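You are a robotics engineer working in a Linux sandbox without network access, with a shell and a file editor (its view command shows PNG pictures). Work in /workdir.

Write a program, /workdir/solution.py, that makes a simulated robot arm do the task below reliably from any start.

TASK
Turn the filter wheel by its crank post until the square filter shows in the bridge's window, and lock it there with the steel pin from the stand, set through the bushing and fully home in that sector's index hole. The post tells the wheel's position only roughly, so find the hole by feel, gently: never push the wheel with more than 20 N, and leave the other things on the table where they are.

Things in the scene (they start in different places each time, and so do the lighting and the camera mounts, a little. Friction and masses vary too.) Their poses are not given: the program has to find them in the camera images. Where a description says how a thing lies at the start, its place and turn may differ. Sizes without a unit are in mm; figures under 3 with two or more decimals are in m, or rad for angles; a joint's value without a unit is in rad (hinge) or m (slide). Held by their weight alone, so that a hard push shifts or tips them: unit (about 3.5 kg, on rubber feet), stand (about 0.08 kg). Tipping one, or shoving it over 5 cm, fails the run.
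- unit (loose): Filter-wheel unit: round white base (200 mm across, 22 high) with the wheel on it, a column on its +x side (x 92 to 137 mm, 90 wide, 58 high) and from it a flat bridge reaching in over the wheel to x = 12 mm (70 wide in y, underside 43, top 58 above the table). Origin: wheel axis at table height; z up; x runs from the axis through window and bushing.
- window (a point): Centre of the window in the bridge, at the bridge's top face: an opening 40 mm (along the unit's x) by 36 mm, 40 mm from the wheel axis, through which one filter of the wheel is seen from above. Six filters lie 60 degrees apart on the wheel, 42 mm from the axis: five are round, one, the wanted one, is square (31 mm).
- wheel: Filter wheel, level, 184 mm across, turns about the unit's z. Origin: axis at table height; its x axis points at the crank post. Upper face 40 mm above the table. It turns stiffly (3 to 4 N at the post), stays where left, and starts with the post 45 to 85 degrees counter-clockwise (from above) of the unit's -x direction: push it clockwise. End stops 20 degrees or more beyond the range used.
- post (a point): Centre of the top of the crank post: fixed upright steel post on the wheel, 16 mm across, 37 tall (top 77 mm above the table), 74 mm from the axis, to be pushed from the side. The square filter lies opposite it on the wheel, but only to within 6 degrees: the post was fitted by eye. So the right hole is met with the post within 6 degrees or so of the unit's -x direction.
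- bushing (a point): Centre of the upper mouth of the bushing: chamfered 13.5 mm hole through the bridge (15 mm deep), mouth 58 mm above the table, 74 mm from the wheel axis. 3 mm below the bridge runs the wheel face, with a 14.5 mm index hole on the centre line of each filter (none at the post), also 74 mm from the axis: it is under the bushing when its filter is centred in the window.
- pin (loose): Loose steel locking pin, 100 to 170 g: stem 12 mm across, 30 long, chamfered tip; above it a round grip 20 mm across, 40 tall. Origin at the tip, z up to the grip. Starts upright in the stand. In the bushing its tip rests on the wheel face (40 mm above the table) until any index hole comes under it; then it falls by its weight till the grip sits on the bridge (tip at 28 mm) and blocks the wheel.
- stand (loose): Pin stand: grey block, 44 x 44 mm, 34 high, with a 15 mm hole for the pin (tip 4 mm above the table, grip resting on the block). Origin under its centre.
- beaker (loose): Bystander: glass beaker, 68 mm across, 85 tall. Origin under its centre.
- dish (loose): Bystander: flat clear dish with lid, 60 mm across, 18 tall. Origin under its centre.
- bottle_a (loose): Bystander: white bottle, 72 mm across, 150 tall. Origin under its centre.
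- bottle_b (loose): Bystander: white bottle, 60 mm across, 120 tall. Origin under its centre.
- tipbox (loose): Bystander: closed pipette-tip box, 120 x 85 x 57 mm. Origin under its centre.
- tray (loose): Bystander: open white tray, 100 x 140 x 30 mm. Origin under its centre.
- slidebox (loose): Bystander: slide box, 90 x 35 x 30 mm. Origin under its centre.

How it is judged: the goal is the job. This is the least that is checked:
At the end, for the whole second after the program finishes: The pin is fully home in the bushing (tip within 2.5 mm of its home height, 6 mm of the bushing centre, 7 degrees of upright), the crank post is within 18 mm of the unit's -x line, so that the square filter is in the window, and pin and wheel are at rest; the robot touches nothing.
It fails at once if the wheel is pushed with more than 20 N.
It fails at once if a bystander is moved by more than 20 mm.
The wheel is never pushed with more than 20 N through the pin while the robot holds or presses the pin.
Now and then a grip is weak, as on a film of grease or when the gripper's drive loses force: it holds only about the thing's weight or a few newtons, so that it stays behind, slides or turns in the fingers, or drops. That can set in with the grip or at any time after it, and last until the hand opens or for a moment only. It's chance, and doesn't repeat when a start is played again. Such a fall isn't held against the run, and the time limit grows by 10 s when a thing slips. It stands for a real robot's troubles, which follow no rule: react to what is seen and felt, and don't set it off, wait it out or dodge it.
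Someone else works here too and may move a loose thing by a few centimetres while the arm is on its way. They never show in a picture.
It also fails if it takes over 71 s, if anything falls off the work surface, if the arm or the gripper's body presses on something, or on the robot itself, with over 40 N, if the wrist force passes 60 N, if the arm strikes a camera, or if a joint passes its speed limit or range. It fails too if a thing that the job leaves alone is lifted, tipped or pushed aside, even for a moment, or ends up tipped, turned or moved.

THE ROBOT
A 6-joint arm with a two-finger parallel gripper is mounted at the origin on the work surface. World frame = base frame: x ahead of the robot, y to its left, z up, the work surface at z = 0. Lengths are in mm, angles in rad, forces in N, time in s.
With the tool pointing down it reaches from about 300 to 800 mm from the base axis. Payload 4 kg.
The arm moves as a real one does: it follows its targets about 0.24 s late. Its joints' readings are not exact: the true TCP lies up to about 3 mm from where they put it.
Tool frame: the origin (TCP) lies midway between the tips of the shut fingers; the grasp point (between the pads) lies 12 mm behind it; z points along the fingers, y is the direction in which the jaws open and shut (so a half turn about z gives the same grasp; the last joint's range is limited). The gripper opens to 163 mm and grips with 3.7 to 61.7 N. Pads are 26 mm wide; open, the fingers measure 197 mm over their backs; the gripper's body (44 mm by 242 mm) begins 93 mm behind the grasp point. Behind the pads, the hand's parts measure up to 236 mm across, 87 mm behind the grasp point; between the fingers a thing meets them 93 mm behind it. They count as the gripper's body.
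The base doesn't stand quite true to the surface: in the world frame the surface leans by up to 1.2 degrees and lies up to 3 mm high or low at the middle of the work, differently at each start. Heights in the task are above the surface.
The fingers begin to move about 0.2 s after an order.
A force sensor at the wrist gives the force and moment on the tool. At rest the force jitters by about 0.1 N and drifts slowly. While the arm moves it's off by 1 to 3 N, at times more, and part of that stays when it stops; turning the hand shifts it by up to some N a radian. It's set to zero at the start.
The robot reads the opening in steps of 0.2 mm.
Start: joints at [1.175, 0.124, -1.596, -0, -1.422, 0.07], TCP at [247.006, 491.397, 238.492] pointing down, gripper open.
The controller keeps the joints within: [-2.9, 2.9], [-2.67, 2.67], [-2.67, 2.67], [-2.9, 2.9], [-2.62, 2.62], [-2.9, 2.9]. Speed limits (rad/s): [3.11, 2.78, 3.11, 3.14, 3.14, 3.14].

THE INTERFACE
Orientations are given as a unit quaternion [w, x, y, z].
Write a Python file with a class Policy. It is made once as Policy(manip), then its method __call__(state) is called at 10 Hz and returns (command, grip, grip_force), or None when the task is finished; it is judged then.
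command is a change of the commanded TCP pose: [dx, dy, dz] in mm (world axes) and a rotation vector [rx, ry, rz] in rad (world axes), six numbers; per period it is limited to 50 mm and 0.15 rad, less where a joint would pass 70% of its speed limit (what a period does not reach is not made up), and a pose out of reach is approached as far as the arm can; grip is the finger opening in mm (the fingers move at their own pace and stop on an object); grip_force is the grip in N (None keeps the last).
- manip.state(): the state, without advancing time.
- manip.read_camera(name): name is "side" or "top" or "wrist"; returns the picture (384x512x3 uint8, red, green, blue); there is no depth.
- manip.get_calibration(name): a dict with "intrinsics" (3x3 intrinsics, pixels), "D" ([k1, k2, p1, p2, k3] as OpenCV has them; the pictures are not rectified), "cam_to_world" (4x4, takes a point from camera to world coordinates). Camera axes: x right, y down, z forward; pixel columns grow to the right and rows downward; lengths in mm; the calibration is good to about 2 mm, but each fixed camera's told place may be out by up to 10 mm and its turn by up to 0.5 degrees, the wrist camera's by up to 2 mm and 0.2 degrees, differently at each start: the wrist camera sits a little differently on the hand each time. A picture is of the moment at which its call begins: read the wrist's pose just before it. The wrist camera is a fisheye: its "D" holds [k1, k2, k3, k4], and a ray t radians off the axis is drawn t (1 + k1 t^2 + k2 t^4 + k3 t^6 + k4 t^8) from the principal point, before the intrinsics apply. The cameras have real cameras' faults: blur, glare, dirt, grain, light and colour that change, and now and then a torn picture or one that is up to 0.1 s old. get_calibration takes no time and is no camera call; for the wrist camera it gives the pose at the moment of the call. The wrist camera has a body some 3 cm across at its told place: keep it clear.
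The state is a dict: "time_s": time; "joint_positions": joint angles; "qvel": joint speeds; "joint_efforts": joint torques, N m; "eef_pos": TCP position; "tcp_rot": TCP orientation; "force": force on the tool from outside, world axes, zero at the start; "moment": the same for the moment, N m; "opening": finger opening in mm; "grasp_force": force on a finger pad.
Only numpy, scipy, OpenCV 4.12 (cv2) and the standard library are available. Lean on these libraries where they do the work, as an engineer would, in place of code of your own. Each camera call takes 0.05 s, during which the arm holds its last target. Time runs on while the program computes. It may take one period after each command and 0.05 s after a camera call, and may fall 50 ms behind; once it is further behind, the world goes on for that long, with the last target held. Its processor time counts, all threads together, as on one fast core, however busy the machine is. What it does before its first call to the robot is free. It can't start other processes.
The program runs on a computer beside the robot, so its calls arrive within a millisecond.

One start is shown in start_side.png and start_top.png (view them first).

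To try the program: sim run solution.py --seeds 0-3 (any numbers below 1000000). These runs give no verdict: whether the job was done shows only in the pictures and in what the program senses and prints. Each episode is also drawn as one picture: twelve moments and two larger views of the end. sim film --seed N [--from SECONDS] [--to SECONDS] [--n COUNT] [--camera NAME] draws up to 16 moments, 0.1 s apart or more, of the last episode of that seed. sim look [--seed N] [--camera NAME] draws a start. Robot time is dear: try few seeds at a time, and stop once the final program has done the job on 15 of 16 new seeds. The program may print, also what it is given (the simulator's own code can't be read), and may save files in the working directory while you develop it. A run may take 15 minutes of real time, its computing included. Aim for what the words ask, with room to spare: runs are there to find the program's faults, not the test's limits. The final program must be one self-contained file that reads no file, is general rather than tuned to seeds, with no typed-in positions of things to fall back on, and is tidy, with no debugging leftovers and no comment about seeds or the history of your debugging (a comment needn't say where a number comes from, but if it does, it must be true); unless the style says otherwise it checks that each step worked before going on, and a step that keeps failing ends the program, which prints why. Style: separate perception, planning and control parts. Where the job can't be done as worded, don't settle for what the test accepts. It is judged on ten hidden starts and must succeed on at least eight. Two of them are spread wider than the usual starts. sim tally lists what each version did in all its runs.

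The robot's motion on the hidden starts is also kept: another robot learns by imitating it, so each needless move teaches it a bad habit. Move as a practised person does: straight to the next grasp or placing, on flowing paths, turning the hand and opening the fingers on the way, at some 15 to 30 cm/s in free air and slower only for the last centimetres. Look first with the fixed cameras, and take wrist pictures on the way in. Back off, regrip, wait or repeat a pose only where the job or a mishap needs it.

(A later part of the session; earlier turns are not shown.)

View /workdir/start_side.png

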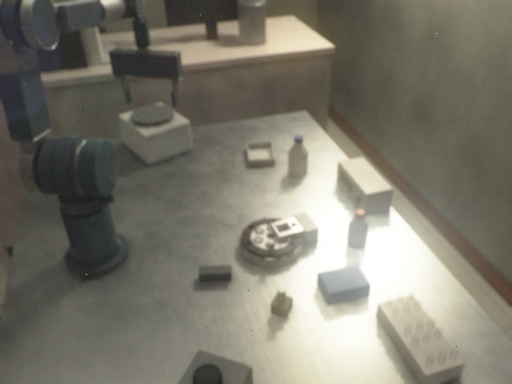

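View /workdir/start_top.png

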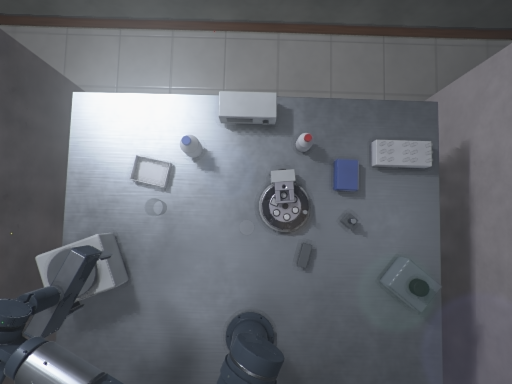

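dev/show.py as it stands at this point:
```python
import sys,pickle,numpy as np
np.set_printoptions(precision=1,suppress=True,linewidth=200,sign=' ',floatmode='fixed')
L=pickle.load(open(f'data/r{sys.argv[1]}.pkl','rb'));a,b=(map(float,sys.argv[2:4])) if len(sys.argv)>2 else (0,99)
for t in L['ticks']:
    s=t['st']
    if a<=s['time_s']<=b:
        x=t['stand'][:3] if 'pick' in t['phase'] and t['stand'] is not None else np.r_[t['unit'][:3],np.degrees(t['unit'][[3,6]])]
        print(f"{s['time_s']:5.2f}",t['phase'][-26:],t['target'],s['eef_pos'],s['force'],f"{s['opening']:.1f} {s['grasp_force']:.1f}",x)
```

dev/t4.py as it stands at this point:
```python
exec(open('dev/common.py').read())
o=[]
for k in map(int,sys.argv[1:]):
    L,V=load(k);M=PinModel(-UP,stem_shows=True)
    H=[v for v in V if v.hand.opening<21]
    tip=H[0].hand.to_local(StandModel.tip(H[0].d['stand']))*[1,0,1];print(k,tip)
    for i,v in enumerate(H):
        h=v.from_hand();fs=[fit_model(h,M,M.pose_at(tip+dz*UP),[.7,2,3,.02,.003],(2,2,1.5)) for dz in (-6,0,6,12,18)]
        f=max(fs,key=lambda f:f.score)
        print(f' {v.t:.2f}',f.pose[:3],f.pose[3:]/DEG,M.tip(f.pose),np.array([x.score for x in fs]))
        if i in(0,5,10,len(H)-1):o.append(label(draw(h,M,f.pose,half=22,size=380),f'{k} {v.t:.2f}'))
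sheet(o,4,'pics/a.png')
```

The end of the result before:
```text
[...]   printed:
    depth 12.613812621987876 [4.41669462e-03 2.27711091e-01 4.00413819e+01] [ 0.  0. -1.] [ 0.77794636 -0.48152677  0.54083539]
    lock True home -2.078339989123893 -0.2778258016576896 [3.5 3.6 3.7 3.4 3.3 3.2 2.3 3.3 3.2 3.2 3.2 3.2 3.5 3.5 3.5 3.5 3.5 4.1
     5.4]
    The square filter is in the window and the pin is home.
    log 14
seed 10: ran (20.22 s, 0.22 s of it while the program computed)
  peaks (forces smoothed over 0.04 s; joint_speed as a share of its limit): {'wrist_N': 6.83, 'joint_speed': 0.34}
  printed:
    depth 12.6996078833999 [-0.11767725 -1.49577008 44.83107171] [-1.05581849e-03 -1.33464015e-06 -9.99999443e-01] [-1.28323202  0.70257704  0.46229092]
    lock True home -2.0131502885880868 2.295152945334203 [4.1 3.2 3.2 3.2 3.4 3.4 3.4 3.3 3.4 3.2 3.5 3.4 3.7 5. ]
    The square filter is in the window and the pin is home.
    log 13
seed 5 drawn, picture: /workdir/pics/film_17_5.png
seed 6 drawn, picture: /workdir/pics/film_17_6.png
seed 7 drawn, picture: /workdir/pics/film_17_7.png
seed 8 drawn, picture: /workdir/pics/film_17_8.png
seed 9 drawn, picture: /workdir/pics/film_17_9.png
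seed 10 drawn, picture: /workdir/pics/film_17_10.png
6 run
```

```bash
cd /workdir; python3 dev/show.py 12 6 19; python3 -c "
exec(open('dev/common.py').read())
L,V=load(12)
H=[v for v in V if 7<v.t<19]
sheet([crop(v,216,165,80,80,4) for v in H[::max(1,len(H)//24)][:30]],6,'pics/a.png')
"; python3 dev/show.py 13 8 15
```

View /workdir/pics/a.png

```text
 6.04 pin/take_from_stand/travel [ 488.7  133.1   68.2] [ 488.9  133.4   53.3] [-1.1  1.3 -0.1] 48.0 0.0 [561.7 148.7  -3.1   7.9  10.8]
 6.14 pin/take_from_stand/travel [ 488.7  133.1   83.2] [ 488.2  133.1   54.2] [-0.9  1.3 -0.3] 48.0 0.0 [561.7 148.7  -3.1   7.9  10.8]
 6.24 pin/take_from_stand/travel [ 488.4  134.4  102.5] [ 486.2  132.4   57.7] [-1.4  1.6 -0.3] 48.0 0.0 [561.7 148.7  -3.1   7.9  10.8]
 6.34 pin/take_from_stand/travel [ 486.1  141.5  116.7] [ 486.1  132.4   66.8] [-0.2  2.5 -0.6] 48.0 0.0 [561.7 148.7  -3.1   7.9  10.8]
 6.44 pin/take_from_stand/travel [ 478.5  165.3  132.2] [ 487.6  133.4   81.6] [-1.2  0.9  0.0] 48.0 0.0 [561.7 148.7  -3.1   7.9  10.8]
 6.59 pin/take_from_stand/travel [ 463.2  200.8  139.4] [ 488.6  138.8  105.2] [ 0.2  1.1  0.3] 48.0 0.0 [561.7 148.7  -3.1   7.9  10.8]
 6.74 pin/take_from_stand/travel [ 448.8  238.7  139.5] [ 483.4  153.3  121.6] [-0.2  1.5  0.5] 48.0 0.0 [561.7 148.7  -3.1   7.9  10.8]
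 6.89 pin/take_from_stand/travel [ 435.1  274.7  134.5] [ 473.4  180.1  133.4] [-1.5  1.0  1.2] 48.0 0.0 [561.7 148.7  -3.1   7.9  10.8]
 7.04 pin/take_from_stand/travel [ 426.7  296.6  123.9] [ 460.3  214.2  139.2] [-0.7  2.5  0.4] 48.0 0.0 [561.7 148.7  -3.1   7.9  10.8]
 7.19 pin/take_from_stand/travel [ 423.4  304.8  107.4] [ 446.6  249.8  140.2] [-1.4  2.6  0.4] 48.0 0.0 [561.7 148.7  -3.1   7.9  10.8]
 7.34 pin/take_from_stand/travel [ 423.0  304.8   95.5] [ 434.5  278.4  133.4] [-1.1  2.6 -0.9] 48.0 0.0 [561.7 148.7  -3.1   7.9  10.8]
 7.49 in/take_from_stand/descend [ 423.1  304.0   83.5] [ 428.0  296.3  121.8] [-1.7  2.9  1.5] 48.0 0.0 [561.7 148.7  -3.1   7.9  10.8]
 7.64 in/take_from_stand/descend [ 423.8  302.3   71.5] [ 426.2  303.8  108.4] [-1.3  2.8  0.0] 48.0 0.0 [561.7 148.7  -3.1   7.9  10.8]
 7.79 in/take_from_stand/descend [ 424.1  301.1   59.5] [ 424.0  303.8   93.3] [-0.7  2.7  0.3] 48.0 0.0 [561.7 148.7  -3.1   7.9  10.8]
 7.94 in/take_from_stand/descend [ 424.1  300.9   48.4] [ 423.6  303.5   80.6] [-1.3  1.6 -0.4] 48.0 0.0 [561.7 148.7  -3.1   7.9  10.8]
 8.09 in/take_from_stand/descend [ 424.2  300.7   40.8] [ 423.4  303.2   68.4] [-1.0  2.5 -0.1] 48.0 0.0 [561.7 148.7  -3.1   7.9  10.8]
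 8.24 in/take_from_stand/descend [ 424.3  300.5   38.6] [ 423.2  302.6   56.7] [-1.4  2.0  0.2] 48.0 0.0 [561.7 148.7  -3.1   7.9  10.8]
 8.39 h_pin/take_from_stand/hold [ 424.3  300.5   38.6] [ 423.5  301.5   47.1] [-1.1  2.0 -0.3] 48.0 0.0 [561.7 148.7  -3.1   7.9  10.8]
 8.54 /take_from_stand/grip/hold [ 424.3  300.5   38.6] [ 424.0  300.8   41.7] [-1.1  2.4 -0.1] 48.0 0.0 [561.7 148.7  -3.1   7.9  10.8]
 8.64 /take_from_stand/grip/hold [ 424.3  300.5   38.6] [ 424.3  300.7   40.3] [-1.2  2.1  0.2] 48.0 0.0 [561.7 148.7  -3.1   7.9  10.8]
 8.74 /take_from_stand/grip/hold [ 424.3  300.5   38.6] [ 424.5  300.8   39.8] [-1.1  2.4  0.2] 48.0 0.0 [561.7 148.7  -3.1   7.9  10.8]
 8.84 /take_from_stand/grip/hold [ 424.3  300.5   38.6] [ 424.6  300.8   39.6] [-0.9  2.2 -0.1] 35.9 0.0 [561.7 148.7  -3.1   7.9  10.8]
 8.94 h_pin/take_from_stand/lift [ 424.3  300.5   41.6] [ 424.6  300.7   39.3] [-1.0  1.9  2.4] 19.3 35.1 [561.7 148.7  -3.1   7.9  10.8]
 9.04 h_pin/take_from_stand/lift [ 424.3  300.5   44.6] [ 424.6  300.7   39.3] [-1.4  2.1  4.1] 19.3 35.0 [561.7 148.7  -3.1   7.9  10.8]
 9.14 h_pin/take_from_stand/lift [ 424.3  300.5   46.6] [ 424.6  300.7   39.3] [-0.8  2.2  1.8] 19.3 26.2 [561.7 148.7  -3.1   7.9  10.8]
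 9.24 set_pin/travel [ 424.3  300.5   53.6] [ 424.0  300.2   39.5] [-1.0  2.7 -0.3] 19.8 3.7 [561.7 148.7  -3.1   7.9  10.8]
 9.34 set_pin/travel [ 424.3  300.5   65.6] [ 423.1  299.5   41.4] [-0.8  3.0 -1.8] 19.3 35.3 [561.7 148.7  -3.1   7.9  10.8]
 9.44 set_pin/travel [ 424.3  300.5   82.6] [ 422.2  298.8   45.0] [-1.0  2.2 -3.0] 19.3 35.0 [561.7 148.7  -3.1   7.9  10.8]
 9.54 set_pin/travel [ 427.0  298.7  101.6] [ 422.4  298.9   52.4] [-1.6  2.4 -2.1] 19.3 35.0 [561.7 148.7  -3.1   7.9  10.8]
 9.64 set_pin/travel [ 435.4  293.1  116.8] [ 423.4  299.7   64.7] [-1.4  1.9 -2.2] 19.3 35.0 [561.7 148.7  -3.1   7.9  10.8]
 9.74 set_pin/travel [ 450.1  283.2  129.3] [ 425.2  299.8   80.5] [-1.4  3.1 -1.1] 19.3 35.0 [561.7 148.7  -3.1   7.9  10.8]
 9.84 set_pin/travel [ 471.0  269.2  138.1] [ 429.3  298.1   97.4] [-0.7  2.9 -1.4] 19.3 35.0 [561.7 148.7  -3.1   7.9  10.8]
 9.94 set_pin/travel [ 504.3  246.9  144.0] [ 437.4  293.2  112.8] [-1.1  2.9 -0.9] 19.3 35.0 [561.2 148.2  -2.9   7.9  10.7]
10.09 set_pin/travel [ 537.6  223.9  145.0] [ 458.5  280.4  131.4] [-1.3  3.1 -1.0] 19.3 35.0 [561.1 148.1  -2.8   7.8  10.6]
10.24 set_pin/travel [ 571.1  201.0  143.8] [ 485.2  262.2  141.0] [-0.5  3.1 -1.0] 19.3 35.0 [561.1 148.1  -2.8   7.8  10.6]
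10.39 set_pin/travel [ 603.0  179.2  140.2] [ 516.4  240.8  145.5] [-0.7  4.1 -1.2] 19.3 35.0 [561.2 148.2  -2.7   7.7  10.5]
10.54 set_pin/travel [ 623.6  165.2  134.4] [ 549.1  218.2  146.5] [-1.6  2.8 -1.8] 19.3 35.0 [561.2 148.3  -2.7   7.7  10.5]
10.69 set_pin/travel [ 633.8  158.3  126.2] [ 581.5  195.9  144.8] [-1.1  3.2 -0.8] 19.3 35.0 [561.3 148.5  -2.7   7.7  10.5]
10.84 set_pin/travel [ 635.1  157.6  116.9] [ 608.0  177.2  140.1] [-1.5  1.7 -1.6] 19.3 35.0 [561.4 148.7  -2.6   7.7  10.6]
10.99 set_pin/travel [ 635.2  157.7  116.7] [ 624.2  164.8  132.8] [-0.2  1.9 -1.5] 19.3 35.0 [561.5 148.9  -2.5   7.6  10.6]
11.14 set_pin/descend [ 638.1  158.3  110.7] [ 630.7  159.7  123.7] [-0.8  2.2 -2.3] 19.3 35.0 [561.4 149.1  -2.4   7.7  10.6]
11.29 set_pin/descend [ 637.9  158.5  104.7] [ 634.0  158.9  119.0] [-1.6  2.0 -0.6] 19.3 35.0 [561.1 149.4  -2.3   7.7  10.6]
11.44 set_pin/descend [ 637.8  158.7   98.7] [ 641.1  157.5  113.3] [-1.0  2.2 -2.2] 19.3 35.0 [561.1 149.5  -2.3   7.7  10.6]
11.59 set_pin/descend [ 637.7  158.8   97.7] [ 638.7  156.1  109.4] [-1.3  2.2 -1.5] 19.3 35.0 [561.0 149.7  -2.4   7.7  10.6]
11.74 set_pin/feel_into_bushing [ 637.7  158.8   96.4] [ 639.0  156.7  105.5] [-1.1  2.0 -1.7] 19.3 35.0 [561.0 149.7  -2.4   7.7  10.6]
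11.84 set_pin/feel_into_bushing [ 637.7  158.8   95.1] [ 639.2  157.2  101.8] [-1.2  2.1 -2.1] 19.3 35.0 [561.0 149.7  -2.4   7.7  10.6]
11.94 set_pin/feel_into_bushing [ 637.7  158.8   93.8] [ 638.9  157.9   99.1] [-0.9  2.2 -2.5] 19.3 35.0 [561.0 149.7  -2.4   7.7  10.6]
12.04 set_pin/feel_into_bushing [ 637.7  158.8   92.5] [ 638.6  158.5   97.4] [-1.0  2.1 -2.5] 19.3 35.0 [561.0 149.7  -2.4   7.7  10.6]
12.14 set_pin/feel_into_bushing [ 637.7  158.8   91.2] [ 638.4  158.8   96.2] [-1.5  2.1 -2.1] 19.3 35.0 [561.0 149.7  -2.4   7.7  10.6]
12.24 set_pin/feel_into_bushing [ 637.7  158.8   89.9] [ 638.4  158.9   95.4] [-1.4  2.0 -2.0] 19.3 35.0 [561.0 149.7  -2.4   7.7  10.6]
12.34 set_pin/feel_into_bushing [ 637.7  158.8   88.6] [ 638.5  159.1   94.8] [-1.3  2.3 -1.6] 19.3 35.0 [561.0 149.7  -2.4   7.7  10.6]
12.44 set_pin/feel_into_bushing [ 637.7  158.8   87.3] [ 638.4  159.1   93.5] [-1.0  2.0 -1.8] 19.3 35.0 [561.0 149.7  -2.4   7.7  10.6]
12.54 set_pin/feel_into_bushing [ 637.6  158.8   91.3] [ 639.0  159.1   92.5] [-3.7  2.1 13.7] 19.3 35.0 [561.0 149.7  -2.4   7.7  10.6]
12.64 set_pin/feel_into_bushing [ 637.3  158.8   91.9] [ 639.7  159.2   92.4] [-4.0  1.6 16.3] 19.3 35.0 [561.0 149.7  -2.4   7.7  10.6]
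12.74 set_pin/feel_into_bushing [ 637.1  158.8   92.6] [ 639.7  159.2   92.4] [-3.8  1.7 15.9] 19.3 35.0 [561.0 149.7  -2.4   7.7  10.6]
12.84 set_pin/feel_into_bushing [ 636.9  158.7   93.2] [ 639.7  159.2   92.4] [-3.9  1.6 15.9] 19.3 35.0 [561.0 149.7  -2.4   7.7  10.6]
12.94 set_pin/feel_into_bushing [ 636.8  158.7   93.9] [ 639.7  159.2   92.4] [-3.4  1.8 13.9] 19.3 35.0 [561.0 149.7  -2.4   7.7  10.6]
13.04 set_pin/feel_into_bushing [ 636.8  158.7   94.5] [ 639.4  159.1   92.6] [-1.6  2.4  6.3] 19.3 35.0 [561.0 149.7  -2.4   7.7  10.6]
13.14 set_pin/feel_into_bushing [ 636.8  158.7   94.4] [ 639.1  159.0   92.8] [-0.0  2.4  1.8] 19.3 35.0 [561.0 149.7  -2.4   7.7  10.6]
13.24 set_pin/feel_into_bushing [ 636.8  158.7   93.7] [ 638.0  158.6   93.0] [-0.4  1.9  0.3] 19.3 35.0 [561.0 149.7  -2.4   7.7  10.6]
13.34 set_pin/feel_into_bushing [ 636.8  158.7   92.4] [ 637.0  158.5   93.2] [-1.1  2.3 -1.9] 19.3 35.0 [561.0 149.7  -2.4   7.7  10.6]
13.44 set_pin/feel_into_bushing [ 636.8  158.7   91.1] [ 636.7  158.5   93.4] [-1.1  2.1 -2.0] 19.3 35.0 [561.0 149.7  -2.4   7.7  10.6]
13.54 set_pin/feel_into_bushing [ 636.8  158.7   89.8] [ 636.7  158.4   93.4] [-1.0  1.9 -2.1] 19.3 35.0 [561.0 149.7  -2.4   7.7  10.6]
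13.64 set_pin/feel_into_bushing [ 636.8  158.7   88.7] [ 636.4  158.4   93.1] [-1.0  2.1 -1.1] 19.3 35.0 [561.0 149.7  -2.4   7.7  10.6]
13.74 set_pin/feel_into_bushing [ 636.8  158.7   91.8] [ 636.7  158.5   93.0] [-2.3  1.6  1.1] 19.3 35.0 [561.0 149.7  -2.4   7.7  10.6]
13.84 set_pin/feel_into_bushing [ 636.6  158.7   92.4] [ 637.2  158.7   92.8] [-3.7  1.4  5.9] 19.3 35.0 [561.0 149.7  -2.4   7.7  10.6]
13.94 set_pin/feel_into_bushing [ 636.3  158.6   93.1] [ 637.3  158.7   92.7] [-4.1  1.1  7.8] 19.3 35.0 [561.0 149.7  -2.4   7.7  10.6]
14.04 set_pin/feel_into_bushing [ 636.1  158.6   93.7] [ 637.3  158.7   92.7] [-4.1  1.2  8.0] 19.3 35.0 [561.0 149.7  -2.4   7.7  10.6]
14.14 set_pin/feel_into_bushing [ 635.9  158.5   94.4] [ 637.3  158.7   92.7] [-4.2  1.1  7.7] 19.3 35.0 [561.0 149.7  -2.4   7.7  10.6]
14.24 set_pin/feel_into_bushing [ 635.7  158.4   95.0] [ 637.2  158.7   92.7] [-3.6  1.4  6.3] 19.3 35.0 [561.0 149.7  -2.4   7.7  10.6]
14.34 set_pin/feel_into_bushing [ 635.7  158.4   94.4] [ 637.0  158.6   93.0] [-1.8  2.2  0.3] 19.3 35.0 [561.0 149.7  -2.4   7.7  10.6]
14.44 set_pin/feel_into_bushing [ 635.7  158.4   93.1] [ 636.3  158.5   93.3] [-0.9  2.1 -2.3] 19.3 35.0 [561.0 149.7  -2.4   7.7  10.6]
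14.54 set_pin/feel_into_bushing [ 635.7  158.4   91.8] [ 635.9  158.4   93.7] [-1.2  2.4 -2.1] 19.3 35.0 [561.0 149.7  -2.4   7.7  10.6]
14.64 set_pin/feel_into_bushing [ 635.7  158.4   90.5] [ 635.8  158.4   93.9] [-1.1  2.1 -2.1] 19.3 35.0 [561.0 149.7  -2.4   7.7  10.6]
14.74 set_pin/feel_into_bushing [ 635.7  158.4   89.2] [ 635.5  158.4   93.5] [-1.0  2.1 -2.2] 19.3 35.0 [561.0 149.7  -2.4   7.7  10.6]
14.84 set_pin/feel_into_bushing [ 635.7  158.4   87.9] [ 635.1  158.3   93.1] [-1.5  2.2 -2.4] 19.3 35.0 [561.0 149.7  -2.4   7.7  10.6]
14.94 set_pin/feel_into_bushing [ 635.7  158.4   91.6] [ 635.8  158.5   92.8] [-2.2  1.8  1.3] 19.3 35.0 [561.0 149.7  -2.4   7.7  10.6]
15.04 set_pin/feel_into_bushing [ 635.3  158.3   92.3] [ 636.3  158.7   92.4] [-5.6  0.4 14.8] 19.3 35.0 [561.0 149.7  -2.4   7.7  10.6]
15.14 set_pin/feel_into_bushing [ 634.9  158.1   92.9] [ 636.3  158.7   92.4] [-5.8  0.3 15.2] 19.3 35.0 [561.0 149.7  -2.4   7.7  10.6]
15.24 set_pin/feel_into_bushing [ 634.5  158.0   93.6] [ 636.3  158.7   92.4] [-6.0  0.2 15.2] 19.3 35.0 [561.0 149.7  -2.4   7.7  10.6]
15.34 set_pin/feel_into_bushing [ 634.1  157.9   94.2] [ 636.3  158.7   92.5] [-5.2  0.6 10.9] 19.3 35.0 [561.0 149.7  -2.4   7.7  10.6]
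15.44 set_pin/feel_into_bushing [ 634.0  157.9   94.5] [ 636.1  158.6   92.8] [-3.0  1.9  3.0] 19.3 35.0 [561.0 149.7  -2.4   7.7  10.6]
15.54 set_pin/feel_into_bushing [ 634.0  157.9   93.7] [ 635.5  158.4   92.9] [-1.0  2.4 -0.0] 19.3 35.0 [561.0 149.7  -2.4   7.7  10.6]
15.64 set_pin/feel_into_bushing [ 634.0  157.9   92.4] [ 634.4  158.0   93.0] [-1.2  2.3 -1.9] 19.3 35.0 [561.0 149.7  -2.4   7.7  10.6]
15.74 set_pin/feel_into_bushing [ 634.0  157.9   91.1] [ 634.1  157.9   93.4] [-1.1  2.2 -2.2] 19.3 35.0 [561.0 149.7  -2.4   7.7  10.6]
15.84 set_pin/feel_into_bushing [ 634.0  157.9   89.8] [ 633.9  158.0   93.4] [-1.3  2.2 -2.3] 19.3 35.0 [561.0 149.7  -2.4   7.7  10.6]
15.94 set_pin/feel_into_bushing [ 634.0  157.9   88.5] [ 633.6  157.9   93.0] [-1.0  2.2 -1.9] 19.3 35.0 [561.0 149.7  -2.4   7.7  10.6]
16.04 set_pin/feel_into_bushing [ 634.0  157.9   87.5] [ 633.5  157.9   92.7] [-1.8  1.9 -0.9] 19.3 35.0 [561.0 149.7  -2.4   7.7  10.6]
16.14 set_pin/feel_into_bushing [ 633.8  157.8   91.3] [ 634.2  158.1   92.5] [-3.4  1.6  4.6] 19.3 35.0 [561.0 149.7  -2.4   7.7  10.6]
16.24 set_pin/feel_into_bushing [ 633.4  157.7   91.9] [ 634.6  158.2   92.1] [-6.7  0.1 16.8] 19.3 35.0 [561.0 149.7  -2.4   7.7  10.6]
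16.34 set_pin/feel_into_bushing [ 632.9  157.5   92.6] [ 634.6  158.2   92.1] [-6.7  0.1 16.6] 19.3 35.0 [561.0 149.7  -2.4   7.7  10.6]
16.44 set_pin/feel_into_bushing [ 632.4  157.3   93.2] [ 634.6  158.2   92.1] [-6.7  0.1 16.7] 19.3 35.0 [561.0 149.7  -2.4   7.7  10.6]
16.54 set_pin/feel_into_bushing [ 632.1  157.3   93.9] [ 634.6  158.3   92.3] [-4.7  1.3  8.0] 19.3 35.0 [561.0 149.7  -2.4   7.7  10.6]
16.64 set_pin/feel_into_bushing [ 632.0  157.3   94.3] [ 634.3  158.2   92.5] [-2.8  2.4  3.7] 19.3 35.0 [561.0 149.7  -2.4   7.7  10.6]
16.74 set_pin/travel [ 632.0  157.3  106.2] [ 633.5  157.9   92.6] [-0.9  2.4 -0.1] 19.3 35.0 [560.9 149.7  -2.4   7.7  10.6]
16.89 set_pin/travel [ 632.4  157.4  129.4] [ 632.0  157.3   93.1] [-1.2  2.4 -2.5] 19.3 35.0 [560.9 149.9  -2.7   7.7  10.6]
17.04 set_pin/travel [ 633.6  157.8  142.8] [ 629.4  156.4   97.4] [-1.3  2.3 -2.4] 19.3 35.0 [560.9 150.0  -2.7   7.6  10.6]
17.19 set_pin/travel [ 637.5  159.2  129.4] [ 630.6  156.7  114.4] [-1.2  2.5 -1.7] 19.3 35.0 [560.8 150.0  -2.7   7.6  10.6]
17.34 set_pin/travel [ 637.6  159.2  116.3] [ 634.2  157.9  133.8] [-1.3  2.5 -0.8] 19.3 35.0 [560.9 150.0  -2.8   7.6  10.6]
17.49 set_pin/descend [ 637.7  159.2  110.3] [ 636.6  158.7  136.4] [-0.7  1.6 -1.3] 19.3 35.0 [560.9 150.0  -2.9   7.6  10.6]
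17.64 set_pin/descend [ 637.8  159.3  104.3] [ 638.2  159.4  126.5] [-1.2  2.0 -1.7] 19.3 35.0 [561.0 150.0  -3.0   7.6  10.6]
17.79 set_pin/descend [ 637.8  159.3   98.3] [ 637.9  159.4  116.1] [-0.8  2.4 -2.2] 19.3 35.0 [561.1 150.0  -3.2   7.6  10.6]
17.94 set_pin/descend [ 637.8  159.4   96.8] [ 637.7  159.4  109.3] [-1.1  1.9 -2.0] 19.3 35.0 [561.0 150.1  -3.2   7.6  10.6]
18.09 set_pin/feel_into_bushing [ 637.8  159.4   95.5] [ 637.9  159.6  103.4] [-1.0  2.3 -2.1] 19.3 35.0 [561.0 150.1  -3.2   7.6  10.6]
18.19 set_pin/feel_into_bushing [ 637.8  159.4   94.2] [ 637.6  159.8  100.1] [-1.5  1.8 -2.4] 19.3 35.0 [561.0 150.1  -3.2   7.6  10.6]
18.29 set_pin/feel_into_bushing [ 637.8  159.4   92.9] [ 637.6  159.9   98.0] [-0.9  2.2 -2.0] 19.3 35.0 [561.0 150.1  -3.2   7.6  10.6]
18.39 set_pin/feel_into_bushing [ 637.8  159.4   91.6] [ 637.7  160.0   96.6] [-1.1  2.1 -2.0] 19.3 35.0 [561.0 150.1  -3.2   7.6  10.6]
18.49 set_pin/feel_into_bushing [ 637.8  159.4   90.4] [ 637.8  160.0   95.2] [-1.3  1.9 -1.9] 19.3 35.0 [561.0 150.1  -3.2   7.6  10.6]
18.59 set_pin/feel_into_bushing [ 637.8  159.4   89.2] [ 637.8  159.8   93.8] [-1.1  2.2 -1.9] 19.3 35.0 [561.0 150.1  -3.2   7.6  10.6]
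18.69 set_pin/feel_into_bushing [ 637.7  159.4   91.6] [ 638.1  159.7   92.8] [-2.4  2.1  5.6] 19.3 35.0 [561.0 150.1  -3.2   7.6  10.6]
18.79 set_pin/feel_into_bushing [ 637.6  159.4   92.2] [ 638.8  159.8   92.6] [-2.9  1.8  9.3] 19.3 35.0 [561.0 150.1  -3.2   7.6  10.6]
18.89 set_pin/feel_into_bushing [ 637.4  159.4   92.9] [ 638.9  159.8   92.6] [-3.1  2.0  9.5] 19.3 35.0 [561.0 150.1  -3.2   7.6  10.6]
18.99 set_pin/feel_into_bushing [ 637.3  159.3   93.5] [ 638.9  159.8   92.6] [-3.0  1.9  9.3] 19.3 35.0 [561.0 150.1  -3.2   7.6  10.6]
 8.07 in/take_from_stand/descend [ 489.0  242.6   58.1] [ 487.5  247.6   90.6] [ 0.9  0.3  0.0] 48.0 0.0 [638.4  64.5  -4.0 -10.2  14.0]
 8.22 in/take_from_stand/descend [ 489.1  242.6   47.7] [ 487.5  246.3   78.8] [-0.4  0.8  0.1] 48.0 0.0 [638.4  64.5  -4.0 -10.2  14.0]
 8.37 in/take_from_stand/descend [ 489.1  242.5   40.7] [ 488.2  244.1   66.4] [ 0.3  0.7 -0.1] 48.0 0.0 [638.4  64.5  -4.0 -10.2  14.0]
 8.52 in/take_from_stand/descend [ 489.1  242.4   39.7] [ 488.7  243.2   55.3] [ 1.2  0.5 -0.2] 48.0 0.0 [638.4  64.5  -4.0 -10.2  14.0]
 8.67 h_pin/take_from_stand/hold [ 489.1  242.4   39.7] [ 488.8  242.7   46.6] [ 0.6  0.3  0.2] 48.0 0.0 [638.4  64.5  -4.0 -10.2  14.0]
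 8.82 /take_from_stand/grip/hold [ 489.1  242.4   39.7] [ 488.8  242.6   42.1] [ 0.7  0.6 -0.5] 48.0 0.0 [638.4  64.5  -4.0 -10.2  14.0]
 8.92 /take_from_stand/grip/hold [ 489.1  242.4   39.7] [ 489.1  242.7   41.2] [ 0.5  0.7 -0.3] 48.0 0.0 [638.4  64.5  -4.0 -10.2  14.0]
 9.02 /take_from_stand/grip/hold [ 489.1  242.4   39.7] [ 489.3  242.8   40.9] [ 0.8  0.6  0.2] 48.0 0.0 [638.4  64.5  -4.0 -10.2  14.0]
 9.12 /take_from_stand/grip/hold [ 489.1  242.4   39.7] [ 489.3  242.8   40.6] [ 0.8  0.4  0.1] 35.9 0.0 [638.4  64.5  -4.0 -10.2  14.0]
 9.22 h_pin/take_from_stand/lift [ 489.1  242.4   42.7] [ 489.3  242.7   40.4] [ 0.7  1.1  1.1] 19.3 35.1 [638.4  64.5  -4.0 -10.2  14.0]
 9.32 h_pin/take_from_stand/lift [ 489.1  242.4   45.7] [ 489.3  242.7   40.3] [ 0.4  0.3  3.2] 19.3 35.0 [638.4  64.5  -4.0 -10.2  14.0]
 9.42 h_pin/take_from_stand/lift [ 489.1  242.4   47.7] [ 489.3  242.7   40.3] [ 1.0  1.0  1.6] 19.3 26.2 [638.4  64.5  -4.0 -10.2  14.0]
 9.52 set_pin/travel [ 489.1  242.4   54.7] [ 488.6  242.3   40.5] [ 0.8  0.7 -0.4] 19.8 3.5 [638.4  64.5  -4.0 -10.2  14.0]
 9.62 set_pin/travel [ 489.1  242.4   66.7] [ 487.6  241.7   42.4] [ 0.9  1.3 -1.6] 19.3 35.3 [638.4  64.5  -4.0 -10.2  14.0]
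 9.72 set_pin/travel [ 489.1  242.4   83.7] [ 486.7  241.2   46.0] [ 1.0  0.7 -1.6] 19.3 35.0 [638.4  64.5  -4.0 -10.2  14.0]
 9.82 set_pin/travel [ 491.6  240.3  101.2] [ 487.0  241.4   53.6] [-0.1  0.5 -1.8] 19.3 35.0 [638.4  64.5  -4.0 -10.2  14.0]
 9.92 set_pin/travel [ 499.4  233.6  115.7] [ 488.1  242.0   65.8] [ 0.8  0.5 -1.9] 19.3 35.0 [638.4  64.5  -4.0 -10.2  14.0]
10.02 set_pin/travel [ 513.5  221.5  127.9] [ 489.9  241.9   81.3] [-0.6  1.5 -2.2] 19.3 35.0 [638.4  64.5  -4.0 -10.2  14.0]
10.12 set_pin/travel [ 532.8  204.9  136.6] [ 493.9  239.5   97.5] [-0.2  1.0 -0.9] 19.3 35.0 [638.4  64.5  -4.0 -10.2  14.0]
10.22 set_pin/travel [ 552.9  187.6  141.4] [ 501.9  233.2  112.1] [-0.4  1.2 -1.2] 19.3 35.0 [638.4  64.5  -4.0 -10.2  14.0]
10.32 set_pin/travel [ 573.3  170.0  144.0] [ 514.9  222.7  125.3] [-0.4  0.6 -0.5] 19.3 35.0 [638.4  64.5  -4.0 -10.2  14.0]
10.42 set_pin/travel [ 604.0  143.6  145.0] [ 531.7  209.0  135.6] [ 1.6  0.2 -1.3] 19.3 35.0 [638.4  64.6  -4.0 -10.2  13.9]
10.57 set_pin/travel [ 634.6  117.1  144.3] [ 558.4  186.1  143.6] [ 1.3  0.1 -1.8] 19.3 35.0 [638.4  64.6  -3.9 -10.2  13.8]
10.72 set_pin/travel [ 665.2   90.7  141.9] [ 585.3  162.2  147.0] [ 0.2  0.4 -1.5] 19.3 35.0 [638.4  64.7  -3.8 -10.3  13.7]
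10.87 set_pin/travel [ 690.5   68.8  137.1] [ 615.1  136.6  148.2] [-0.8  1.0 -1.4] 19.3 35.0 [638.5  64.8  -3.6 -10.3  13.6]
11.02 set_pin/travel [ 705.8   55.6  130.3] [ 645.5  110.3  147.2] [ 1.5  1.3 -2.9] 19.3 35.0 [638.6  64.9  -3.4 -10.2  13.5]
11.17 set_pin/travel [ 711.4   50.8  121.9] [ 673.3   85.8  143.7] [ 1.4  0.1 -0.6] 19.3 35.0 [638.7  65.0  -3.2 -10.2  13.5]
11.32 set_pin/travel [ 711.6   50.7  115.9] [ 694.3   66.9  137.7] [ 1.5 -0.2 -0.8] 19.3 35.0 [638.8  65.0  -3.0 -10.3  13.5]
11.47 set_pin/descend [ 711.7   50.6  109.9] [ 705.6   56.0  129.7] [ 1.7  0.5 -1.4] 19.3 35.0 [638.9  65.1  -2.9 -10.3  13.5]
11.62 set_pin/descend [ 711.8   50.0  103.9] [ 708.4   52.3  121.4] [ 1.1  0.0 -1.4] 19.3 35.0 [638.9  65.1  -2.7 -10.2  13.5]
11.77 set_pin/descend [ 711.7   50.3  102.8] [ 710.7   51.6  115.8] [ 0.9  0.8 -1.3] 19.3 35.0 [638.8  65.4  -2.7 -10.2  13.5]
11.92 set_pin/feel_into_bushing [ 711.7   50.3  101.5] [ 712.6   51.0  110.8] [ 0.7  0.5 -1.3] 19.3 35.0 [638.8  65.4  -2.7 -10.2  13.5]
12.02 set_pin/feel_into_bushing [ 711.7   50.3  100.2] [ 713.2   50.7  108.0] [ 1.1  0.9 -1.4] 19.3 35.0 [638.8  65.4  -2.7 -10.2  13.5]
12.12 set_pin/feel_into_bushing [ 711.7   50.3   99.0] [ 712.8   50.5  105.4] [ 1.0  0.9 -1.0] 19.3 35.0 [638.8  65.4  -2.7 -10.2  13.5]
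12.22 set_pin/feel_into_bushing [ 711.7   50.3   97.8] [ 712.2   50.4  103.3] [ 1.2  0.2 -1.1] 19.3 35.0 [638.8  65.4  -2.7 -10.2  13.5]
12.32 set_pin/feel_into_bushing [ 711.7   50.3   96.5] [ 712.1   50.3  101.6] [ 0.8  0.2 -1.6] 19.3 35.0 [638.8  65.4  -2.7 -10.2  13.5]
12.42 set_pin/feel_into_bushing [ 711.7   50.3   95.3] [ 712.0   50.3  100.2] [ 0.9  0.5 -1.0] 19.3 35.0 [638.8  65.4  -2.7 -10.2  13.5]
12.52 set_pin/feel_into_bushing [ 711.7   50.3   94.1] [ 711.9   50.2   98.7] [ 0.8  0.4 -1.0] 19.3 35.0 [638.8  65.4  -2.7 -10.2  13.5]
12.62 set_pin/feel_into_bushing [ 711.7   50.3   92.8] [ 711.9   50.2   97.4] [ 0.8  0.6 -1.2] 19.3 35.0 [638.8  65.4  -2.7 -10.2  13.5]
12.72 set_pin/feel_into_bushing [ 711.7   50.3   91.6] [ 711.8   50.2   96.1] [ 1.0  0.8 -1.2] 19.3 35.0 [638.8  65.4  -2.7 -10.2  13.5]
12.82 set_pin/feel_into_bushing [ 711.7   50.3   90.3] [ 711.8   50.2   94.8] [ 1.1  0.6 -1.2] 19.3 35.0 [638.8  65.4  -2.7 -10.2  13.5]
12.92 set_pin/feel_into_bushing [ 711.7   50.3   89.2] [ 711.8   50.2   93.6] [ 1.1  0.6 -0.9] 19.3 35.0 [638.8  65.4  -2.7 -10.2  13.5]
13.02 set_pin/feel_into_bushing [ 711.7   50.3   87.9] [ 711.8   50.2   92.3] [ 1.0  0.8 -1.2] 19.3 35.0 [638.8  65.4  -2.7 -10.2  13.5]
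13.12 set_pin/feel_into_bushing [ 711.7   50.3   86.7] [ 711.8   50.2   91.1] [ 0.8  0.7 -1.1] 19.3 35.0 [638.8  65.4  -2.7 -10.2  13.5]
13.22 pin/feel_into_bushing/hold [ 711.7   50.3   86.7] [ 711.8   50.2   89.8] [ 0.6  0.6 -1.0] 19.3 35.0 [638.8  65.4  -2.7 -10.2  13.5]
13.37 pin/feel_into_bushing/hold [ 711.7   50.3   86.7] [ 711.5   50.2   88.1] [-0.6  1.4 -1.0] 19.3 35.0 [638.8  65.4  -2.7 -10.2  13.5]
13.52 set_pin/hold [ 711.7   50.3   86.7] [ 711.5   50.2   87.1] [-0.6  1.2 -0.9] 19.3 35.0 [638.8  65.4  -2.7 -10.2  13.5]
13.62 set_pin/hold [ 711.7   50.3   86.7] [ 711.5   50.2   87.1] [-1.1  1.4 -0.8] 19.3 35.0 [638.8  65.4  -2.7 -10.2  13.5]
13.72 straddle_post/travel [ 711.7   50.3   91.7] [ 711.6   50.2   87.1] [-1.1  1.2 -0.9] 19.3 35.0 [638.8  65.4  -2.7 -10.2  13.5]
13.82 straddle_post/travel [ 711.7   50.3  101.7] [ 712.2   50.2   87.1] [ 0.8  0.5  0.3] 31.5 0.0 [638.8  65.4  -2.7 -10.2  13.5]
13.92 straddle_post/travel [ 711.7   50.3  116.2] [ 712.1   50.2   87.1] [ 1.3  0.7 -0.0] 38.9 0.0 [638.8  65.4  -2.7 -10.2  13.5]
14.02 straddle_post/travel [ 711.4   50.3  123.1] [ 709.5   49.9   88.6] [ 0.3  0.7 -1.7] 39.8 0.0 [638.8  65.4  -2.7 -10.2  13.5]
14.12 straddle_post/travel [ 705.0   50.9  128.5] [ 709.4   49.9   97.5] [ 0.7  0.8 -0.1] 40.1 0.0 [638.8  65.4  -2.7 -10.2  13.5]
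14.22 straddle_post/travel [ 681.8   52.7  133.2] [ 711.6   50.2  110.7] [ 0.8  0.4 -0.3] 40.1 0.0 [638.8  65.4  -2.6 -10.2  13.5]
14.37 straddle_post/travel [ 647.0   55.6  134.9] [ 710.7   50.2  125.0] [ 0.7  1.0  0.4] 40.1 0.0 [638.8  65.4  -2.6 -10.1  13.5]
14.52 straddle_post/travel [ 606.7   58.8  133.5] [ 695.2   49.0  130.6] [ 0.8  0.2 -0.1] 40.1 0.0 [638.9  65.3  -2.5 -10.1  13.5]
14.67 straddle_post/travel [ 579.2   61.0  127.1] [ 669.0   50.9  134.4] [ 1.2  1.3 -0.4] 40.1 0.0 [638.9  65.3  -2.8 -10.1  13.4]
14.82 straddle_post/travel [ 565.8   62.0  115.8] [ 634.6   54.2  136.5] [ 0.2  2.3 -1.9] 40.1 0.0 [638.8  65.2  -3.0 -10.1  13.3]
14.97 straddle_post/travel [ 564.1   62.2  103.3] [ 602.1   57.0  134.4] [ 0.1  0.7  0.2] 40.1 0.0 [638.6  65.1  -3.2 -10.1  13.2]
```

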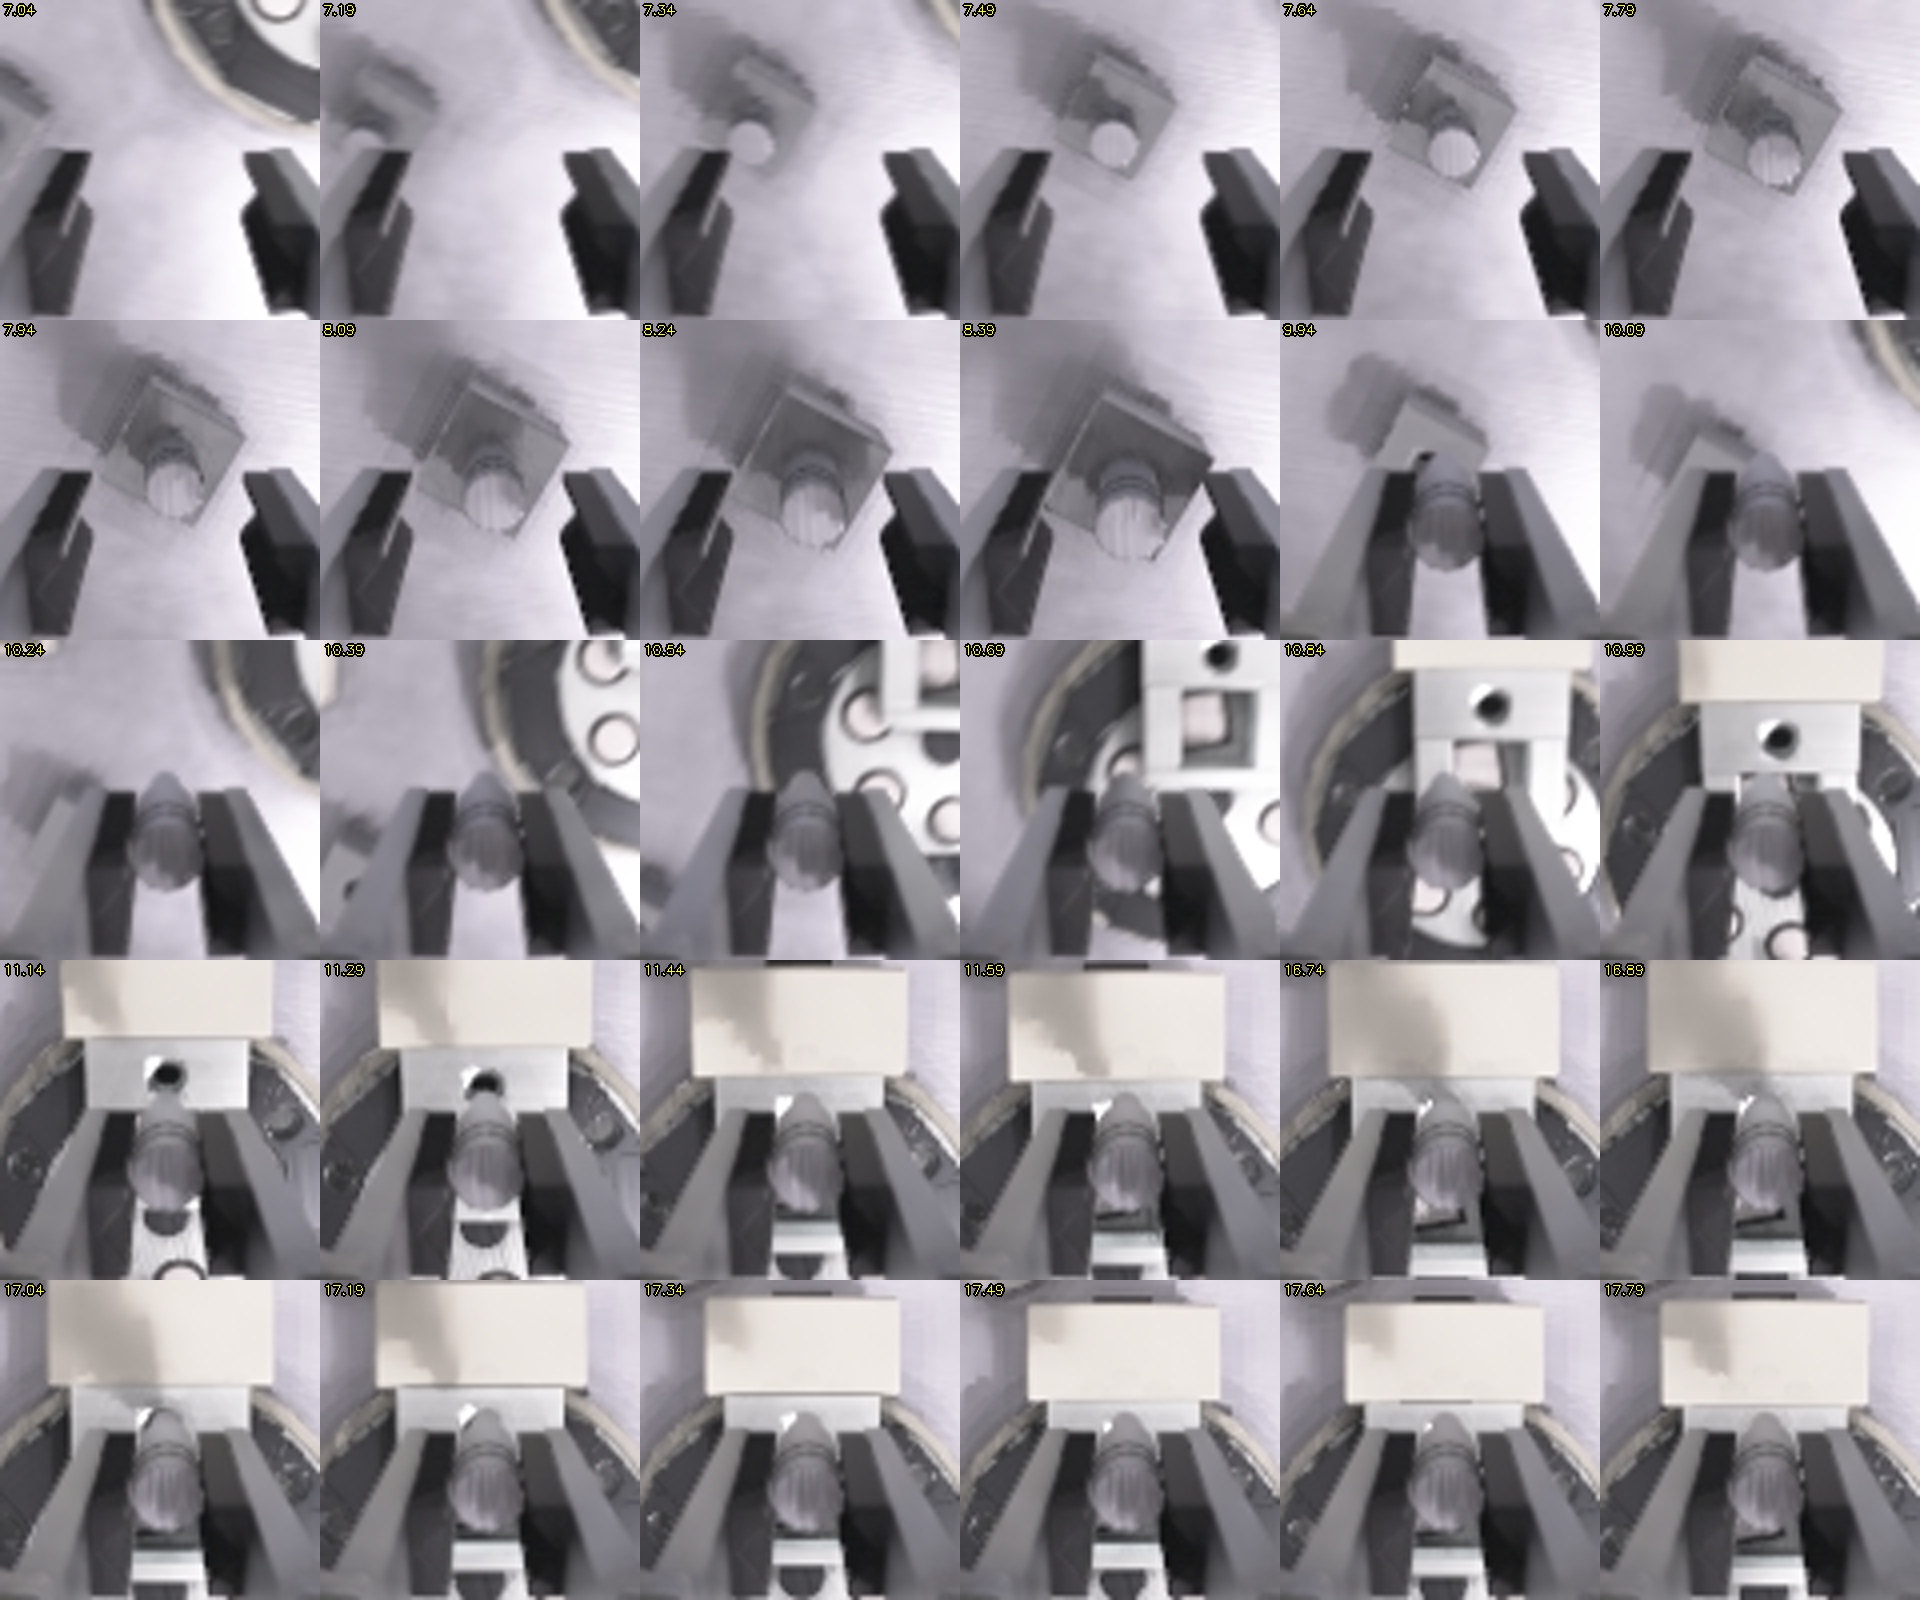

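```bash
cd /workdir; cat > dev/t6.py <<'E'
exec(open('dev/common.py').read())
for k in range(15):
    L,V=load(k);T=[t for t in L['ticks'] if t['grip']==0];t0=T[0]['st']['time_s']
    print(k,round(T[-1]['st']['time_s']-t0,1),[(round(t['st']['time_s']-t0,2),round(t['st']['grasp_force'],1)) for t in T if t['st']['opening']<21 and abs(t['st']['grasp_force']-35)>1])
o=[]
for k in (12,13):
    L,V=load(k);H=[v for v in V if v.hand.opening<21 and v.t<18]
    T=[t for t in L['ticks'] if t['grip']==0 and t['st']['opening']<21][0]
    P=HeldPin(Hand(T['st']).to_local(StandModel.tip(T['stand']))*[1,0,1],-UP);print(P.tip)
    for i,v in enumerate(H):
        P.update(v);f=fit_model(v.from_hand(),P.model,P.fits[-1],P.SPREAD,(1.5,));print(round(v.t,2),P.fits[-1],P.tip,round(f.score,2))
        if i in (0,2,4,7,9):o.append(label(draw(v.from_hand(),P.model,P.fits[-1],half=22,size=380),f'{k} {v.t:.2f}'))
sheet(o,5,'pics/a.png')
E
python3 dev/t6.py
```

View /workdir/pics/a.png

```text
0 5.6 []
1 5.2 []
2 5.4 []
3 5.3 []
4 5.4 [(3.6, 11.4)]
5 1.4 []
6 1.6 []
7 1.3 []
8 2.5 []
9 5.0 []
10 5.0 []
11 5.9 []
12 27.4 [(0.6, 26.2), (0.7, 3.7)]
13 4.5 [(0.6, 26.2), (0.7, 3.5)]
14 5.3 []
[-0.15  0.   39.45]
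9.94 [ 0.14 -1.03 -8.4   0.    0.  ] [-0.15 -0.1  39.45] 0.47
10.09 [ 0.2  -0.94 -8.21 -0.    0.  ] [-0.15 -0.27 39.45] 0.48
10.24 [ 0.19 -0.96 -8.27  0.    0.  ] [-0.15 -0.41 39.45] 0.5
10.39 [ 0.19 -0.97 -8.34  0.   -0.  ] [-0.15 -0.52 39.45] 0.49
10.54 [ 0.24 -0.95 -8.27 -0.   -0.  ] [-0.15 -0.61 39.45] 0.49
10.69 [ -0.98  -0.9  -11.12   0.2   -0.  ] [-0.15 -0.68 39.45] 0.47
10.84 [ 0.1  -0.96 -8.82 -0.   -0.  ] [-0.15 -0.73 39.45] 0.44
10.99 [ -0.99  -1.14 -11.12   0.2   -0.  ] [-10.73  -0.96  37.92] 0.52
11.14 [ -1.01  -1.23 -11.5    0.2   -0.  ] [-10.73  -1.    37.92] 0.54
11.29 [ -0.98  -1.08 -11.62   0.2    0.  ] [-10.73  -1.03  37.92] 0.58
11.44 [ -0.99  -1.28 -11.25   0.2   -0.  ] [-10.73  -1.07  37.92] 0.48
11.59 [ -0.97  -0.54 -11.32   0.2   -0.  ] [-10.73  -1.07  37.92] 0.5
16.74 [ -1.    -0.67 -11.28   0.2   -0.  ] [-10.73  -0.99  37.92] 0.49
16.89 [ -0.99  -0.59 -11.27   0.2   -0.  ] [-10.73  -0.91  37.92] 0.48
17.04 [ -0.98  -0.85 -11.35   0.2   -0.  ] [-10.73  -0.86  37.92] 0.52
17.19 [ -0.97  -0.9  -11.36   0.2   -0.  ] [-10.73  -0.86  37.92] 0.5
17.34 [ -1.    -0.85 -11.46   0.2   -0.  ] [-10.73  -0.86  37.92] 0.48
17.49 [ -0.99  -0.71 -11.56   0.2    0.  ] [-10.73  -0.86  37.92] 0.49
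17.64 [ -1.    -1.11 -11.35   0.2    0.  ] [-10.73  -0.85  37.92] 0.46
17.79 [ -1.01  -0.41 -11.14   0.2   -0.  ] [-10.73  -0.83  37.92] 0.48
17.94 [ -0.99  -0.53 -11.19   0.2   -0.  ] [-10.73  -0.77  37.92] 0.48
[-0.01  0.   39.47]
10.42 [ 0.07 -0.95 -9.63  0.   -0.  ] [-0.01 -0.09 39.47] 0.49
10.57 [ 0.08 -0.81 -9.47  0.   -0.  ] [-0.01 -0.24 39.47] 0.51
10.72 [ 0.09 -0.86 -9.36  0.   -0.  ] [-0.01 -0.36 39.47] 0.5
10.87 [ 0.15 -0.86 -9.31  0.    0.  ] [-0.01 -0.46 39.47] 0.49
11.02 [ 0.04 -1.26 -9.66  0.   -0.  ] [-0.01 -0.54 39.47] 0.46
11.17 [  0.02  -1.26 -10.17   0.    -0.  ] [-0.01 -0.68 39.47] 0.46
11.32 [-0.24 -1.29 -5.17 -0.   -0.  ] [-0.01 -0.8  39.47] 0.5
11.47 [ 0.15 -1.51 -9.23  0.    0.  ] [-0.01 -0.9  39.47] 0.49
11.62 [-0.17 -1.5  -4.75 -0.    0.  ] [-0.12 -1.5  44.83] 0.49
11.77 [-0.21 -1.48 -5.65 -0.    0.  ] [-0.12 -1.5  44.83] 0.53
13.22 [-0.22 -1.49 -5.92 -0.    0.  ] [-0.12 -1.5  44.83] 0.53
13.37 [-0.2  -1.46 -5.8  -0.    0.  ] [-0.12 -1.5  44.83] 0.51
```

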